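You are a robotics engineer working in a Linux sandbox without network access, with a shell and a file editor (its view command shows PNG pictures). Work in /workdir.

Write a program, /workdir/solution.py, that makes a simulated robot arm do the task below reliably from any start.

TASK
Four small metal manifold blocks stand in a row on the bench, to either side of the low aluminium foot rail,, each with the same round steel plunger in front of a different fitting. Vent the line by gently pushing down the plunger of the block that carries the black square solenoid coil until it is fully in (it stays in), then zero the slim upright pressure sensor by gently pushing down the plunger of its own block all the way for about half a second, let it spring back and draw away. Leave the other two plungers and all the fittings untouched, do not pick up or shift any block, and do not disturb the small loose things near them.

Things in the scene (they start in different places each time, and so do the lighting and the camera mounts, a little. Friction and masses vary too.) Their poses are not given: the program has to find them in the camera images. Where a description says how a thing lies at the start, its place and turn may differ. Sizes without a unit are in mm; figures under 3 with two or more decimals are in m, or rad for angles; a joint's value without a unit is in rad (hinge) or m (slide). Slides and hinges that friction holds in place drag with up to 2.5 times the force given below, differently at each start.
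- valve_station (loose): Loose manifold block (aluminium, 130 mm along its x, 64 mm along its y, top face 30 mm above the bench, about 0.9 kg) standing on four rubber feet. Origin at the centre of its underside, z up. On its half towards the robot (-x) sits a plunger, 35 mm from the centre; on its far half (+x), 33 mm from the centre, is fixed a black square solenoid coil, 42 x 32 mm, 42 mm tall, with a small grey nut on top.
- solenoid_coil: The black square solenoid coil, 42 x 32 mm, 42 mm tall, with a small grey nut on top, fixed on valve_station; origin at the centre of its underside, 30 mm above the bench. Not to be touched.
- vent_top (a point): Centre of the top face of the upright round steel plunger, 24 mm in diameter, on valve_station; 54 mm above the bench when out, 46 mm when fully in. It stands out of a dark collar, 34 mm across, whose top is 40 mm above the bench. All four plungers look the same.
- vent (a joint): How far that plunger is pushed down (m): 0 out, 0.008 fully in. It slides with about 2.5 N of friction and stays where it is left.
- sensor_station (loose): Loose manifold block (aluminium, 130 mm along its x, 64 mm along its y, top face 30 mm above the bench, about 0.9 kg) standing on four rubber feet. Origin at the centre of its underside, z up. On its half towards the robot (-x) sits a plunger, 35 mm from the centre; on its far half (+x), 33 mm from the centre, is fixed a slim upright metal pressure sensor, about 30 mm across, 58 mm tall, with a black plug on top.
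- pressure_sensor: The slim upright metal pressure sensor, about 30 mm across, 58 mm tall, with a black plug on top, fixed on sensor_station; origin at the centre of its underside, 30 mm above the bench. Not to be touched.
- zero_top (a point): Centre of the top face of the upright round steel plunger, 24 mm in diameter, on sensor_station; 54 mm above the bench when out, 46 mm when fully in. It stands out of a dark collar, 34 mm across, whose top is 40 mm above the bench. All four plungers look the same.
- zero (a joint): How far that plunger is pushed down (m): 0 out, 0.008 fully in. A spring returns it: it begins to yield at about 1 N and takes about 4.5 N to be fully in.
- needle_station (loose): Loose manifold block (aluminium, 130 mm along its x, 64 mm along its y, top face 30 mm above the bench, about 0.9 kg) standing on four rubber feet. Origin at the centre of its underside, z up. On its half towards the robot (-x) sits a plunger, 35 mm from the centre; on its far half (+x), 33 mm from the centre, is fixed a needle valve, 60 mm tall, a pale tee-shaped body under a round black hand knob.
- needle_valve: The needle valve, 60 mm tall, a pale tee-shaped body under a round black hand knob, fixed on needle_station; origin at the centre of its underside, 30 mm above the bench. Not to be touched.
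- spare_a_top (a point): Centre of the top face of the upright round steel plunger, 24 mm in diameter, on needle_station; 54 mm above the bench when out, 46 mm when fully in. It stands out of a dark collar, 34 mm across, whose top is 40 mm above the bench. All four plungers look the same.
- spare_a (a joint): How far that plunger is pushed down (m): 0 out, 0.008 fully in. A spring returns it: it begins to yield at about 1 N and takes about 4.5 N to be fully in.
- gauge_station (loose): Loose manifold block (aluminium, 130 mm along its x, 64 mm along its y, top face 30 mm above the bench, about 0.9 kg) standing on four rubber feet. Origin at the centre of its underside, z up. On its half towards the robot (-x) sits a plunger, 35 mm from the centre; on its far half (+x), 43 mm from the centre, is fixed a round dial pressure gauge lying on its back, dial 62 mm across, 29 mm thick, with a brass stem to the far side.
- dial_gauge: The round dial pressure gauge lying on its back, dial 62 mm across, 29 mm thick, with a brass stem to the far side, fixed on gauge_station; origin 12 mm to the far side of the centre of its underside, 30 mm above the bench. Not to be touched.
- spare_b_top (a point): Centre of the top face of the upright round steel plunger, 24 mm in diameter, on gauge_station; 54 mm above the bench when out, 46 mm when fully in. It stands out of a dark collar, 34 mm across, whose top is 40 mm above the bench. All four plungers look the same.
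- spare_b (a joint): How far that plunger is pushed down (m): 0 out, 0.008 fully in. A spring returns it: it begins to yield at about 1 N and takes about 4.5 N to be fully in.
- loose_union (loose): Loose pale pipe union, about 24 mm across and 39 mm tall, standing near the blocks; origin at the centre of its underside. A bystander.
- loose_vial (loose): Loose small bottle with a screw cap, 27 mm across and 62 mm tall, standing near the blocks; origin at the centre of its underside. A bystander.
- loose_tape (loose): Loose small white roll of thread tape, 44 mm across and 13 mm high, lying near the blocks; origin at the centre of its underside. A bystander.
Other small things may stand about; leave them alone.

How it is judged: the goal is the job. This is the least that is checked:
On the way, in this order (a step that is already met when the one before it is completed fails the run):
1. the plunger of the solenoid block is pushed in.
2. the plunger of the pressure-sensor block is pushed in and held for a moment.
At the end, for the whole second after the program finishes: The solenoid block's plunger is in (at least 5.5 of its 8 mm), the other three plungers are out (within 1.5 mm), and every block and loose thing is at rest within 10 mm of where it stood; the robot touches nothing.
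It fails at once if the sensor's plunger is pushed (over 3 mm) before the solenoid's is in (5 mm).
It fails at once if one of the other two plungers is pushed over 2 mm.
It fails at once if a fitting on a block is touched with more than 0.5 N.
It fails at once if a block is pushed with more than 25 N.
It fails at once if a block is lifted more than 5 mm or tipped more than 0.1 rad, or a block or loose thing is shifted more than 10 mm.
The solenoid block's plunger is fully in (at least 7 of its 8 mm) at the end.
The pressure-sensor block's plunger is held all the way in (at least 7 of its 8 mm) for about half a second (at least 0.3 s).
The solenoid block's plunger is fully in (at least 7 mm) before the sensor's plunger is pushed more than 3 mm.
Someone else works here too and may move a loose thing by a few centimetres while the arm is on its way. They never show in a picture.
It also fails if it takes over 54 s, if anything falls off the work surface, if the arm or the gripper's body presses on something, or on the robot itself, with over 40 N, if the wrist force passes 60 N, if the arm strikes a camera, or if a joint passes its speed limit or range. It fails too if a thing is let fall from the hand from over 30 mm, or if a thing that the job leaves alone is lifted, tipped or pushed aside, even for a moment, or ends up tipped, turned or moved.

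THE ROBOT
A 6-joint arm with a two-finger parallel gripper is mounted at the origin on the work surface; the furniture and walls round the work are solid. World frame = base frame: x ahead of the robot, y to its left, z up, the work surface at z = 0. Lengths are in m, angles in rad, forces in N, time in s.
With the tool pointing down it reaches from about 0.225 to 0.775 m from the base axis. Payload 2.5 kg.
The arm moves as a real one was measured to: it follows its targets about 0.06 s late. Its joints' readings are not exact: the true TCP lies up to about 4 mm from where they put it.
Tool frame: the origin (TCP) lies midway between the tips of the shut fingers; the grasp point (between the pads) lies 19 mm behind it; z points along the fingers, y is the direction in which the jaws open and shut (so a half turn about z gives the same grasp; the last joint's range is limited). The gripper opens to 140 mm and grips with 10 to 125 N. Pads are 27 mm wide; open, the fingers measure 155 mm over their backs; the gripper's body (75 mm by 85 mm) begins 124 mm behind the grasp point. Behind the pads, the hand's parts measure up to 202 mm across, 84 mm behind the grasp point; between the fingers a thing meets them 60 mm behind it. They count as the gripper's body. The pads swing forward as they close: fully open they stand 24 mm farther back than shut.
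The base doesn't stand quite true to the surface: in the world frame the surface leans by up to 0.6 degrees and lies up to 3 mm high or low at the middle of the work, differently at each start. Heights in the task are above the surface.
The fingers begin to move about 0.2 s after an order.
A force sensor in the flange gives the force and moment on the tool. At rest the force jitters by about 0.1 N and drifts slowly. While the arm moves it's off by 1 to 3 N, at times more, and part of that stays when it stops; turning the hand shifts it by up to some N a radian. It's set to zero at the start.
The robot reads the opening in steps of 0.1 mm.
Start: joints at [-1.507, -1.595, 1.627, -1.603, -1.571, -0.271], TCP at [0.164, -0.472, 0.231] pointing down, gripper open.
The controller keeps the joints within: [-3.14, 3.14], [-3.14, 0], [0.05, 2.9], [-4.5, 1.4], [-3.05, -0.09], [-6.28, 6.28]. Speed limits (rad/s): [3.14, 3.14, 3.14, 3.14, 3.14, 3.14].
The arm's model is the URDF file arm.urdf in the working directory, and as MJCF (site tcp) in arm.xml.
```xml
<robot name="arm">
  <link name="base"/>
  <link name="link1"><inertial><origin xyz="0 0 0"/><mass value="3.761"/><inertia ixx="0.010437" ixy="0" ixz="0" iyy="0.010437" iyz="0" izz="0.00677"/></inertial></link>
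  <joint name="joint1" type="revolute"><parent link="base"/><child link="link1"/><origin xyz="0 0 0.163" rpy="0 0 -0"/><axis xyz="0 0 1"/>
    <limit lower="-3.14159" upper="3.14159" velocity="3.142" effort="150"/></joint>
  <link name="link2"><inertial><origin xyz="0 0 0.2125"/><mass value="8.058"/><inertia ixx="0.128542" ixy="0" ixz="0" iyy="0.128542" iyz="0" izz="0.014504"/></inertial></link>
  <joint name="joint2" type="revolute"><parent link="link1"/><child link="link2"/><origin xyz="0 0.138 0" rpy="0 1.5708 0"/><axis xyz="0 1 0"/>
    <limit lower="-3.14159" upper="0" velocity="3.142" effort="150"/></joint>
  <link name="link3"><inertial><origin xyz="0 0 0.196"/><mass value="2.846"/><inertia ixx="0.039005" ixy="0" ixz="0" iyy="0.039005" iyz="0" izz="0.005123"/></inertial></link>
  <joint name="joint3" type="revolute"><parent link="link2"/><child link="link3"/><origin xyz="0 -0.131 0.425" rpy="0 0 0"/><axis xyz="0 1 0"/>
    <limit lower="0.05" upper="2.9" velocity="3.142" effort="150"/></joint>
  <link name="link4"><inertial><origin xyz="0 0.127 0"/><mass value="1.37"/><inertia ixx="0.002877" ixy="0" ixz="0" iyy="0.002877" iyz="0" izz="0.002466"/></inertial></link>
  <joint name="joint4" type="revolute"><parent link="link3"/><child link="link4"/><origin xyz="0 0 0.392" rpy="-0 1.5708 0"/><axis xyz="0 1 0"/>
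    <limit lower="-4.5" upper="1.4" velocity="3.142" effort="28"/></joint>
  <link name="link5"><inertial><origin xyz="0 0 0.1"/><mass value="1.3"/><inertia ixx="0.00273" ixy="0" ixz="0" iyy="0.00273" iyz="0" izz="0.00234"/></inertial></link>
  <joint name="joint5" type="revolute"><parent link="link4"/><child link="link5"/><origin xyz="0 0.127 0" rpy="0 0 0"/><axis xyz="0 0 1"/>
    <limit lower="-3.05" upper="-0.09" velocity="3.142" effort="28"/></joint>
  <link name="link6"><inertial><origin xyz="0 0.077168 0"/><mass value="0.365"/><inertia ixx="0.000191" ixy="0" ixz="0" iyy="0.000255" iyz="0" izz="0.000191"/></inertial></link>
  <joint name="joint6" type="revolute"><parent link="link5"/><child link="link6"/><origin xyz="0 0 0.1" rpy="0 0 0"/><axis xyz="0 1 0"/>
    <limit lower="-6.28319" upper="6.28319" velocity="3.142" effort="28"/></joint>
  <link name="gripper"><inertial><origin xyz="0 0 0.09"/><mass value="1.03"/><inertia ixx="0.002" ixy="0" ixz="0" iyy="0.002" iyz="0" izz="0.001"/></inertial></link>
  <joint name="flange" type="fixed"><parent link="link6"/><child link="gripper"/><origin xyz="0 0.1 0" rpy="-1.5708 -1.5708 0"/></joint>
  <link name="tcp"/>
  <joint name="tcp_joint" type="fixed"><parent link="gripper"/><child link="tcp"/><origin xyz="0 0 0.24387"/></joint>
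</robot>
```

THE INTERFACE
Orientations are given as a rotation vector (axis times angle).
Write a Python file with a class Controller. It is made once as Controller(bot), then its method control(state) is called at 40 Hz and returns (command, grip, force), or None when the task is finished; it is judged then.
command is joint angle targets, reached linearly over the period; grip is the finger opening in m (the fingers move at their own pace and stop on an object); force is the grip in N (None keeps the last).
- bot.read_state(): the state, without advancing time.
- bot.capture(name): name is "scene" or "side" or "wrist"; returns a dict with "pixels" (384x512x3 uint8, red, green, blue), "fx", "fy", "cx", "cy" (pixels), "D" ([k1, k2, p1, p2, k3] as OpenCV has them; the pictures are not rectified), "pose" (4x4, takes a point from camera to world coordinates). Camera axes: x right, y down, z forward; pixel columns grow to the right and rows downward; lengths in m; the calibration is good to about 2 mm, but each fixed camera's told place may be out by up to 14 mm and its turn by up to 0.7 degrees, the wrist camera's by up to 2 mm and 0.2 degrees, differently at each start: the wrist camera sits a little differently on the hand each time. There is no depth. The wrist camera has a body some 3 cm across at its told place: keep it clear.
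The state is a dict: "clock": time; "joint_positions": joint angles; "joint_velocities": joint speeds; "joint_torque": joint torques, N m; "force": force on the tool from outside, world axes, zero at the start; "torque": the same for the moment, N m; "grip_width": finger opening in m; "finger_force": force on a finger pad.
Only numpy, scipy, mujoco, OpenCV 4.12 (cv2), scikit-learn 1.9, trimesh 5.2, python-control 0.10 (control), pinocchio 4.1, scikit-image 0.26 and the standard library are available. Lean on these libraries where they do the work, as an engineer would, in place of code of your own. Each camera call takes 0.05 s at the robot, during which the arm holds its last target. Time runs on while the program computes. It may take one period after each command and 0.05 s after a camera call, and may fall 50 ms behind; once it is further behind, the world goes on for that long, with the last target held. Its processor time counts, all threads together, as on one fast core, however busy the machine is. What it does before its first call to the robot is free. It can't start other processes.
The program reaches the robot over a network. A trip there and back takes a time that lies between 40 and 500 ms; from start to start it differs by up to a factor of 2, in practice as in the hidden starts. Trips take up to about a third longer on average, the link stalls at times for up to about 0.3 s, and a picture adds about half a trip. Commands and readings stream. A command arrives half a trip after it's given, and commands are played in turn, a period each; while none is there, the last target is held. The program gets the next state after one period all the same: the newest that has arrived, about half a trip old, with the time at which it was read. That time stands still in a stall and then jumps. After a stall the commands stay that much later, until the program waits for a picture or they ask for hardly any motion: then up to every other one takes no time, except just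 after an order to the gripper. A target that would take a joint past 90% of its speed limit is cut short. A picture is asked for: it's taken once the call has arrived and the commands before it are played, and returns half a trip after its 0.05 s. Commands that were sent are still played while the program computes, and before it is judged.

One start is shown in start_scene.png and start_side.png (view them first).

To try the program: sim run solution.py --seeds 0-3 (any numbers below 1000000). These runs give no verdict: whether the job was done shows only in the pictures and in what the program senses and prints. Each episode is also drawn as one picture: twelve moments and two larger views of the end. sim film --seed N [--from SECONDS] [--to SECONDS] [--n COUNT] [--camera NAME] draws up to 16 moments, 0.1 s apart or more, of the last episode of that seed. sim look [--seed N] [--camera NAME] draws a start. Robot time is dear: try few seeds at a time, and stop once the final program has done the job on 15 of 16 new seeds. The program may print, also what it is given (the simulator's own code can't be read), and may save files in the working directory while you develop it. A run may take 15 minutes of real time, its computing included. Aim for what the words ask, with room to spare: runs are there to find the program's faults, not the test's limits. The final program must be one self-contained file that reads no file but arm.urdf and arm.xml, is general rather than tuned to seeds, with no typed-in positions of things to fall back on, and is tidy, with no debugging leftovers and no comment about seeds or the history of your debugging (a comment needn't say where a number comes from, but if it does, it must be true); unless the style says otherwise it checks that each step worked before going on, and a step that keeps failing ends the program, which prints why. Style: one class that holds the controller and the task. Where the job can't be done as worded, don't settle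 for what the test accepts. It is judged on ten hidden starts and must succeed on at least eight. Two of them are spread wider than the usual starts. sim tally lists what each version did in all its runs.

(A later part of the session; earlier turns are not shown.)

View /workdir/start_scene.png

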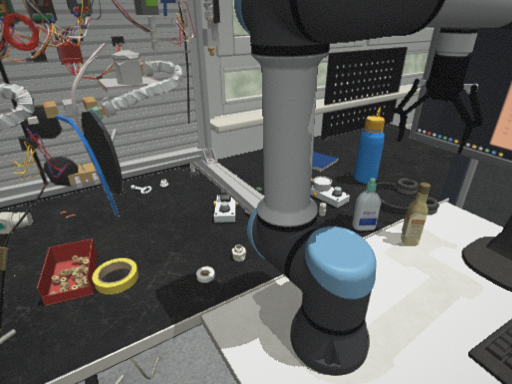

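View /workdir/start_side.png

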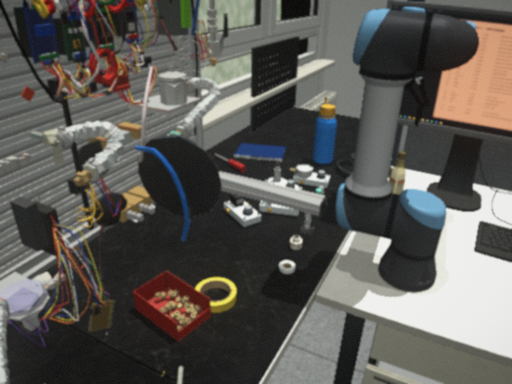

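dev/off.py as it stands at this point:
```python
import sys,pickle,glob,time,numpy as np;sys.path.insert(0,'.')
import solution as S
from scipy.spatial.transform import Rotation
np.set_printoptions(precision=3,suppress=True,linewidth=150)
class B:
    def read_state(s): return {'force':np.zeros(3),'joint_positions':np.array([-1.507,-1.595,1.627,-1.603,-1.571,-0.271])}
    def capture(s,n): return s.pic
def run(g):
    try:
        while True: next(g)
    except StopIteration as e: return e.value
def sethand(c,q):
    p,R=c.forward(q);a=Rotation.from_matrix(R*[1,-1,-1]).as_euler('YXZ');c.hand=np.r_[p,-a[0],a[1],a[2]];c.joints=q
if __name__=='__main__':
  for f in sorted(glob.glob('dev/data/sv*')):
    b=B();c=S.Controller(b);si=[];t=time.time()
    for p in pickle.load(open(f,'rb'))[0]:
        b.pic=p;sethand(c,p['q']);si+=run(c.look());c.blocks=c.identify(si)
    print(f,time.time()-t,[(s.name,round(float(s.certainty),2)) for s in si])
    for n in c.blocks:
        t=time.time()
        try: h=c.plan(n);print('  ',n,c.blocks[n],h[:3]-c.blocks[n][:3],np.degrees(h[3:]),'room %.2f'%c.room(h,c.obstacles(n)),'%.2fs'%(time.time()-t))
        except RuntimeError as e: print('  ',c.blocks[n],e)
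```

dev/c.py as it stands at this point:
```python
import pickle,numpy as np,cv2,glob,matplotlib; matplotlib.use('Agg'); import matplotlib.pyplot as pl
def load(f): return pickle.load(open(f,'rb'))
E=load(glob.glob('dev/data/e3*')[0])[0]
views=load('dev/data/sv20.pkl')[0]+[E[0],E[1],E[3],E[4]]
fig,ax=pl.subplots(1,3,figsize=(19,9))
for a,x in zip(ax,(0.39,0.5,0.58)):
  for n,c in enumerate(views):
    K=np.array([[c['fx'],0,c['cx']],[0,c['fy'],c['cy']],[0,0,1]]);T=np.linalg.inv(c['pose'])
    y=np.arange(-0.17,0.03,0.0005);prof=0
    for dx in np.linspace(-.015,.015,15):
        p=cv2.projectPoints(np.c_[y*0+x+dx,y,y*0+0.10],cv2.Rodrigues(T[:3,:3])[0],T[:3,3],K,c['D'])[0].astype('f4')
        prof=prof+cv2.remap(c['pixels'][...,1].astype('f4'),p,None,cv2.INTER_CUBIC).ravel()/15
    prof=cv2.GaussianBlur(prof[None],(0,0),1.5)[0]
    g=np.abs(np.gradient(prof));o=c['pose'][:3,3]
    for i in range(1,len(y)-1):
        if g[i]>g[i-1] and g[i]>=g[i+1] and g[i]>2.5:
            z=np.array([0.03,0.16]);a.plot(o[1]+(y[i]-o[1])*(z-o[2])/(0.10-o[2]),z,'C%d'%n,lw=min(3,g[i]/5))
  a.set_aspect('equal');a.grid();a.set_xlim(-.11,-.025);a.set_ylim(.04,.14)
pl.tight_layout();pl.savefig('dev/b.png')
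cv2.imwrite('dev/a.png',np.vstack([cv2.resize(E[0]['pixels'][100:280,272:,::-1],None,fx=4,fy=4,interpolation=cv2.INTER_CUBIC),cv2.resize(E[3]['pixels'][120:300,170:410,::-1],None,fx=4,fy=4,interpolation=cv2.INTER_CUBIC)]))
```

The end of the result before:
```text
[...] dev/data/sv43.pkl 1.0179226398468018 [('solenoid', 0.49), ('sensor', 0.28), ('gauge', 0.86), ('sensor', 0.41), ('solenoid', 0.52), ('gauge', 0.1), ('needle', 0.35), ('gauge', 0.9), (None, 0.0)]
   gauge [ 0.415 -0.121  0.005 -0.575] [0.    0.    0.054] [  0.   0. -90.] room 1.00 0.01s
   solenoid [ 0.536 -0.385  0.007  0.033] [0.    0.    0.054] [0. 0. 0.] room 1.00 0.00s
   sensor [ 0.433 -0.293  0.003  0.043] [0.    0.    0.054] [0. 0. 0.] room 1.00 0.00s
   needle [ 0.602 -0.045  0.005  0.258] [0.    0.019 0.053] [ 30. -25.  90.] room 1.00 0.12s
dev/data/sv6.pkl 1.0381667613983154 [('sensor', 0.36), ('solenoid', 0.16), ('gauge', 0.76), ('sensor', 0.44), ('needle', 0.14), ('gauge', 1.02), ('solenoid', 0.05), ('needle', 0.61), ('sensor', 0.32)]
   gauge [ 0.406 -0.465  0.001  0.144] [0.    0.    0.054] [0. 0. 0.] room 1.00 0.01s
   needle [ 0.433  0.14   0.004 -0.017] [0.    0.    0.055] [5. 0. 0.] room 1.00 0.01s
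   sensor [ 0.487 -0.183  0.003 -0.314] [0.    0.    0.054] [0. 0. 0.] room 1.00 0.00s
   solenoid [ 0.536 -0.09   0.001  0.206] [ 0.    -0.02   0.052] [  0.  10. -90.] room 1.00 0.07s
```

```bash
cd /workdir; cat > dev/mc.py <<'E'
import sys;sys.path.insert(0,'dev')
from off import *
import cv2
from multiprocessing import Pool
def layout(r):
    while True:
        P=[np.array([r.uniform(.39,.64),y+r.uniform(-d,d),0,r.uniform(-.62,.62)]) for y,d in((.05,.11),(-.12,.09),(-.25,.08),(-.40,.08))]
        R=[((1000*(p[0]+.035*np.cos(p[3])),1000*(p[1]+.035*np.sin(p[3]))),(136,78),np.degrees(p[3])) for p in P]
        if all(cv2.rotatedRectangleIntersection(R[i],R[j])[0]==0 for i in range(4) for j in range(i)): break
    return dict(zip(r.permutation(['solenoid','sensor','needle','gauge']),P))
def one(seed):
    r=np.random.default_rng(seed);c=S.Controller(B());c.blocks=layout(r);out=[]
    hp=c.hand_points[:-16*4]
    for v in S.VIEWS[:3]: run(c.travel(np.array(v)))
    for n in('solenoid','sensor'):
        t=time.time()
        try: h=c.plan(n)
        except RuntimeError as e: out.append((seed,n,c.blocks[n],None));continue
        t=time.time()-t;ob=c.obstacles(n);Q=[];gap=[1,0]
        def go():
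            yield from c.travel_by_lane(c.backed(h,.1));yield from c.move(c.backed(h,0));yield from c.draw_back()
        try:
          for i,_ in enumerate(go()):
            Q.append(c.joints)
            if i%3==0:
                pts=hp@c.rotation(c.hand[3:]).T+c.hand[:3]
                for k,(f,lo,hi,a,b) in enumerate(ob):
                    l=c.place(f*[0,0,0,-1],pts-f[:3]);g=np.linalg.norm(np.maximum(np.array(lo)-l,l-hi).clip(0),axis=1).min()
                    if g<gap[0]: gap=[g,k,i]
        except RuntimeError as e: print(seed,e,h)
        out.append((seed,n,c.blocks[n],h,c.room(h,ob),t,np.array(Q),gap))
    return out
O=sum(Pool(4).map(one,range(300)),[])
for o in O:
    if o[3] is None: print('NOWAY',o[:3])
G=[o for o in O if o[3] is not None]
for o in G:
    if o[4]<.5 or o[7][0]<.003: print(o[:3],np.degrees(o[3][3:]),'room %.2f'%o[4],o[7])
Q=np.vstack([o[6] for o in G]);print(len(O),len(G),Q.min(0),Q.max(0),max(np.abs(np.diff(o[6],axis=0)).max()*40 for o in G),max(o[5] for o in G),max(len(o[6]) for o in G)/40)
c=S.Controller(B());Q=[]
for v in S.VIEWS:
    for _ in c.travel(np.array(v)): Q.append(c.joints)
    print(c.joints,len(Q)/40, 'room',c.room(np.array(v),[(np.zeros(4),*b,0,.1) for b in S.FURNITURE+(S.RAIL,)]))
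print(np.abs(np.diff(Q,axis=0)).max()*40)
E
OMP_NUM_THREADS=1 python dev/mc.py
```

```text
22 the arm cannot follow the path [ 0.628 -0.028  0.059  0.698 -0.349  0.   ]
26 the arm cannot follow the path [ 0.62   0.013  0.058  0.524  0.    -1.571]
31 the arm cannot follow the path [ 0.616 -0.026  0.053  0.524 -0.436  1.571]
35 the arm cannot follow the path [ 0.635  0.019  0.058  0.611  0.    -1.571]
119 the arm cannot follow the path [ 0.629  0.101  0.064  0.698 -0.175  0.   ]
125 the arm cannot follow the path [ 0.603  0.049  0.058  0.524  0.    -1.571]
130 the arm cannot follow the path [ 0.603  0.061  0.058  0.524  0.    -1.571]
131 the arm cannot follow the path [ 0.61  -0.354  0.054  0.     0.     0.   ]
210 the arm cannot follow the path [ 0.62   0.132  0.058  0.524  0.    -1.571]
211 the arm cannot follow the path [ 0.622 -0.24   0.054  0.     0.     0.   ]
217 the arm cannot follow the path [ 0.605  0.104  0.058  0.524  0.    -1.571]
222 the arm cannot follow the path [ 0.607 -0.03   0.053  0.524 -0.436  1.571]
223 the arm cannot follow the path [ 0.612  0.03   0.058  0.524  0.    -1.571]
285 the arm cannot follow the path [ 0.607 -0.001  0.058  0.524  0.    -1.571]
289 the arm cannot follow the path [ 0.601 -0.019  0.057  0.524 -0.087  1.571]
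293 the arm cannot follow the path [ 0.44   0.02   0.054  0.     0.    -1.571]
296 the arm cannot follow the path [ 0.556  0.049  0.057  0.349  0.    -1.571]
40 the arm cannot follow the path [ 0.572  0.093  0.057  0.436  0.    -1.571]
42 the arm cannot follow the path [ 0.551  0.121  0.057  0.349  0.    -1.571]
47 the arm cannot follow the path [ 0.575  0.106  0.057  0.436  0.    -1.571]
48 the arm cannot follow the path [ 0.537 -0.246  0.054  0.     0.     0.   ]
49 the arm cannot follow the path [ 0.611  0.059  0.058  0.524  0.    -1.571]
49 the arm cannot follow the path [ 0.528 -0.396  0.054  0.     0.     0.   ]
55 the arm cannot follow the path [ 0.598  0.132  0.058  0.524  0.    -1.571]
56 the arm cannot follow the path [ 0.609 -0.027  0.053  0.524 -0.436  1.571]
137 the arm cannot follow the path [ 0.64  -0.238  0.054  0.     0.     0.   ]
141 the arm cannot follow the path [ 0.574  0.159  0.057  0.436  0.    -1.571]
144 the arm cannot follow the path [ 0.588 -0.028  0.053  0.436 -0.436  1.571]
146 the arm cannot follow the path [ 0.59   0.023  0.057  0.436  0.    -1.571]
149 the arm cannot follow the path [ 0.628  0.103  0.064  0.698 -0.175  0.   ]
150 the arm cannot follow the path [ 0.619  0.103  0.058  0.524  0.    -1.571]
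153 the arm cannot follow the path [0.624 0.06  0.063 0.698 0.    0.   ]
158 the arm cannot follow the path [ 0.632  0.111  0.058  0.611  0.    -1.571]
163 the arm cannot follow the path [ 0.616  0.147  0.058  0.524  0.    -1.571]
165 the arm cannot follow the path [ 0.506  0.067  0.055  0.175  0.    -1.571]
169 the arm cannot follow the path [0.625 0.034 0.063 0.698 0.    0.   ]
230 the arm cannot follow the path [ 0.434 -0.29   0.054  0.     0.     0.   ]
231 the arm cannot follow the path [ 0.527  0.132  0.056  0.262  0.    -1.571]
235 the arm cannot follow the path [ 0.637 -0.018  0.059  0.611 -0.087  1.571]
236 the arm cannot follow the path [ 0.597  0.009  0.058  0.524  0.    -1.571]
57 the arm cannot follow the path [ 0.615 -0.037  0.053  0.524 -0.436  1.571]
60 the arm cannot follow the path [ 0.471 -0.041  0.054  0.175 -0.524  0.   ]
63 the arm cannot follow the path [ 0.53   0.158  0.056  0.262  0.    -1.571]
65 the arm cannot follow the path [0.626 0.049 0.063 0.698 0.    0.   ]
66 the arm cannot follow the path [ 0.621  0.092  0.058  0.524  0.    -1.571]
67 the arm cannot follow the path [ 0.447 -0.276  0.054  0.     0.     0.   ]
68 the arm cannot follow the path [ 0.547 -0.028  0.059  0.524 -0.349  0.   ]
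69 the arm cannot follow the path [ 0.614  0.005  0.058  0.524  0.    -1.571]
70 the arm cannot follow the path [ 0.485  0.099  0.055  0.087  0.    -1.571]
71 the arm cannot follow the path [ 0.631  0.057  0.064  0.698 -0.175  0.   ]
73 the arm cannot follow the path [ 0.503  0.103  0.055  0.175  0.    -1.571]
74 the arm cannot follow the path [ 0.614  0.055  0.058  0.524  0.    -1.571]
74 the arm cannot follow the path [ 0.585 -0.398  0.054  0.     0.     0.   ]
104 the arm cannot follow the path [ 0.6    0.092  0.058  0.524  0.    -1.571]
104 the arm cannot follow the path [ 0.574 -0.264  0.054  0.     0.     0.   ]
105 the arm cannot follow the path [ 0.597 -0.027  0.058  0.611 -0.349  0.   ]
173 the arm cannot follow the path [ 0.576  0.008  0.057  0.436  0.    -1.571]
179 the arm cannot follow the path [ 0.538  0.01   0.056  0.262  0.    -1.571]
182 the arm cannot follow the path [ 0.583  0.125  0.057  0.436  0.    -1.571]
183 the arm cannot follow the path [0.624 0.145 0.063 0.698 0.    0.   ]
185 the arm cannot follow the path [ 0.396 -0.281  0.054  0.     0.     0.   ]
248 the arm cannot follow the path [ 0.605 -0.237  0.054  0.     0.     0.   ]
251 the arm cannot follow the path [ 0.631  0.119  0.058  0.611  0.    -1.571]
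251 the arm cannot follow the path [ 0.4   -0.276  0.054  0.     0.     0.   ]
254 the arm cannot follow the path [ 0.501  0.055  0.055  0.175  0.    -1.571]
256 the arm cannot follow the path [ 0.629  0.158  0.058  0.611  0.    -1.571]
256 the arm cannot follow the path [ 0.464 -0.196  0.054  0.     0.     0.   ]
257 the arm cannot follow the path [ 0.625 -0.019  0.057  0.524 -0.087  1.571]
259 the arm cannot follow the path [ 0.419 -0.224  0.054  0.     0.     0.   ]
262 the arm cannot follow the path [ 0.589 -0.033  0.053  0.436 -0.436  1.571]
265 the arm cannot follow the path [ 0.574  0.128  0.057  0.436  0.    -1.571]
1 the arm cannot follow the path [ 0.518  0.149  0.056  0.262  0.    -1.571]
2 the arm cannot follow the path [ 0.597 -0.25   0.054  0.     0.     0.   ]
4 the arm cannot follow the path [ 0.482 -0.016  0.055  0.087  0.    -1.571]
9 the arm cannot follow the path [ 0.611  0.141  0.058  0.524  0.    -1.571]
9 the arm cannot follow the path [ 0.483 -0.233  0.054  0.     0.     0.   ]
10 the arm cannot follow the path [ 0.629 -0.014  0.058  0.611  0.    -1.571]
14 the arm cannot follow the path [ 0.598  0.019  0.058  0.524  0.    -1.571]
81 the arm cannot follow the path [ 0.492  0.158  0.055  0.175  0.    -1.571]
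92 the arm cannot follow the path [ 0.54  -0.03   0.056  0.436 -0.349  0.   ]
192 the arm cannot follow the path [ 0.414 -0.017  0.054  0.     0.    -1.571]
196 the arm cannot follow the path [ 0.61   0.1    0.058  0.524  0.    -1.571]
196 the arm cannot follow the path [ 0.6   -0.208  0.054  0.     0.     0.   ]
201 the arm cannot follow the path [ 0.638  0.058  0.058  0.611  0.    -1.571]
203 the arm cannot follow the path [ 0.585  0.016  0.057  0.436  0.    -1.571]
208 the arm cannot follow the path [ 0.629  0.09   0.064  0.698 -0.175  0.   ]
269 the arm cannot follow the path [ 0.444 -0.242  0.054  0.     0.     0.   ]
270 the arm cannot follow the path [ 0.457 -0.185  0.054  0.     0.     0.   ]
273 the arm cannot follow the path [ 0.57  -0.028  0.053  0.436 -0.436  1.571]
276 the arm cannot follow the path [ 0.624 -0.292  0.054  0.     0.     0.   ]
281 the arm cannot follow the path [ 0.501  0.139  0.055  0.175  0.    -1.571]
284 the arm cannot follow the path [ 0.608  0.145  0.058  0.524  0.    -1.571]
284 the arm cannot follow the path [ 0.457 -0.144  0.054  0.     0.     0.   ]
NOWAY (25, 'sensor', array([ 0.43 , -0.06 ,  0.   , -0.351]))
NOWAY (51, 'solenoid', array([ 0.446, -0.068,  0.   , -0.351]))
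NOWAY (75, 'sensor', array([ 0.638, -0.062,  0.   ,  0.426]))
NOWAY (79, 'sensor', array([ 0.527, -0.057,  0.   ,  0.037]))
NOWAY (91, 'solenoid', array([ 0.463, -0.06 ,  0.   ,  0.502]))
NOWAY (96, 'solenoid', array([ 0.488, -0.07 ,  0.   ,  0.612]))
NOWAY (122, 'solenoid', array([ 0.442, -0.062,  0.   ,  0.007]))
NOWAY (129, 'sensor', array([ 0.613, -0.07 ,  0.   ,  0.363]))
NOWAY (147, 'solenoid', array([ 0.528, -0.07 ,  0.   , -0.269]))
NOWAY (167, 'sensor', array([ 0.429, -0.067,  0.   , -0.152]))
NOWAY (171, 'sensor', array([ 0.458, -0.062,  0.   ,  0.061]))
NOWAY (207, 'sensor', array([ 0.534, -0.064,  0.   , -0.025]))
NOWAY (238, 'sensor', array([ 0.538, -0.058,  0.   ,  0.198]))
NOWAY (280, 'solenoid', array([ 0.583, -0.059,  0.   , -0.091]))
NOWAY (299, 'sensor', array([ 0.577, -0.069,  0.   ,  0.386]))
(27, 'solenoid', array([ 0.479, -0.074,  0.   , -0.287])) [ 0. 45.  0.] room 0.30 [np.float64(0.002419736709842638), 0, 96]
(57, 'solenoid', array([ 0.615, -0.056,  0.   ,  0.311])) [ 30. -25.  90.] room 0.03 [np.float64(0.024883556801349405), 2, 27]
(58, 'sensor', array([ 0.442, -0.058,  0.   , -0.446])) [  0. -30.  90.] room 0.09 [np.float64(0.0004980165376724617), 0, 177]
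(60, 'solenoid', array([ 0.638, -0.055,  0.   ,  0.063])) [ 30. -25.  90.] room 0.11 [np.float64(0.0003751526596614378), 0, 123]
(60, 'sensor', array([ 0.471, -0.054,  0.   , -0.552])) [ 10. -30.   0.] room 0.31 [np.float64(0.004176752728394351), 2, 0]
(64, 'sensor', array([ 0.47 , -0.055,  0.   , -0.515])) [ 10. -30.   0.] room 0.18 [np.float64(0.001254570303216268), 0, 105]
(81, 'solenoid', array([ 0.564, -0.073,  0.   , -0.363])) [ 0. 45.  0.] room 0.21 [np.float64(0.001410051407800649), 0, 102]
(119, 'solenoid', array([ 0.426, -0.074,  0.   , -0.59 ])) [ 0. 45.  0.] room 0.27 [np.float64(0.002093339197102869), 0, 99]
(127, 'solenoid', array([ 0.502, -0.052,  0.   ,  0.053])) [ 10. -25.  90.] room 0.43 [np.float64(0.0033747082020295434), 0, 120]
(228, 'solenoid', array([ 0.461, -0.075,  0.   , -0.226])) [ 0. 45.  0.] room 0.37 [np.float64(0.0029503778536721977), 0, 99]
(249, 'sensor', array([ 0.4  , -0.055,  0.   ,  0.508])) [ 10. -40.   0.] room 0.41 [np.float64(0.00331766496634185), 0, 108]
(261, 'solenoid', array([ 0.435, -0.074,  0.   ,  0.33 ])) [ 0. 45.  0.] room 0.28 [np.float64(0.002180895832949484), 0, 96]
(262, 'solenoid', array([ 0.589, -0.052,  0.   , -0.565])) [ 25. -25.  90.] room 0.39 [np.float64(0.024883556801349405), 2, 27]
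600 585 [-1.086 -1.92   0.765 -2.955 -2.287 -1.945] [ 0.328 -0.814  2.364 -1.075 -1.     1.624] 2.799310050620427 0.18262076377868652 5.125
[-1.059 -1.547  1.446 -1.569 -1.397 -1.05 ] 1.15 room 1.0
[-0.76  -1.707  1.628 -1.675 -1.4   -0.744] 1.8 room 1.0
[-0.236 -1.92   1.838 -1.703 -1.52  -0.231] 2.725 room 0.31808585422089863
[ 0.056 -1.83   2.137 -2.205 -1.989  0.058] 3.225 room 0.30515296184649876
[-0.091 -1.905  1.883 -1.612 -1.716 -0.092] 3.725 room 0.5493858072545427
[-1.012 -1.557  1.695 -1.27  -1.214 -1.12 ] 4.5 room 0.9648649199120133
[-0.849 -1.361  1.529 -1.441 -1.043 -1.001] 5.025 room 0.9492159019324142
2.6990687868291907
```

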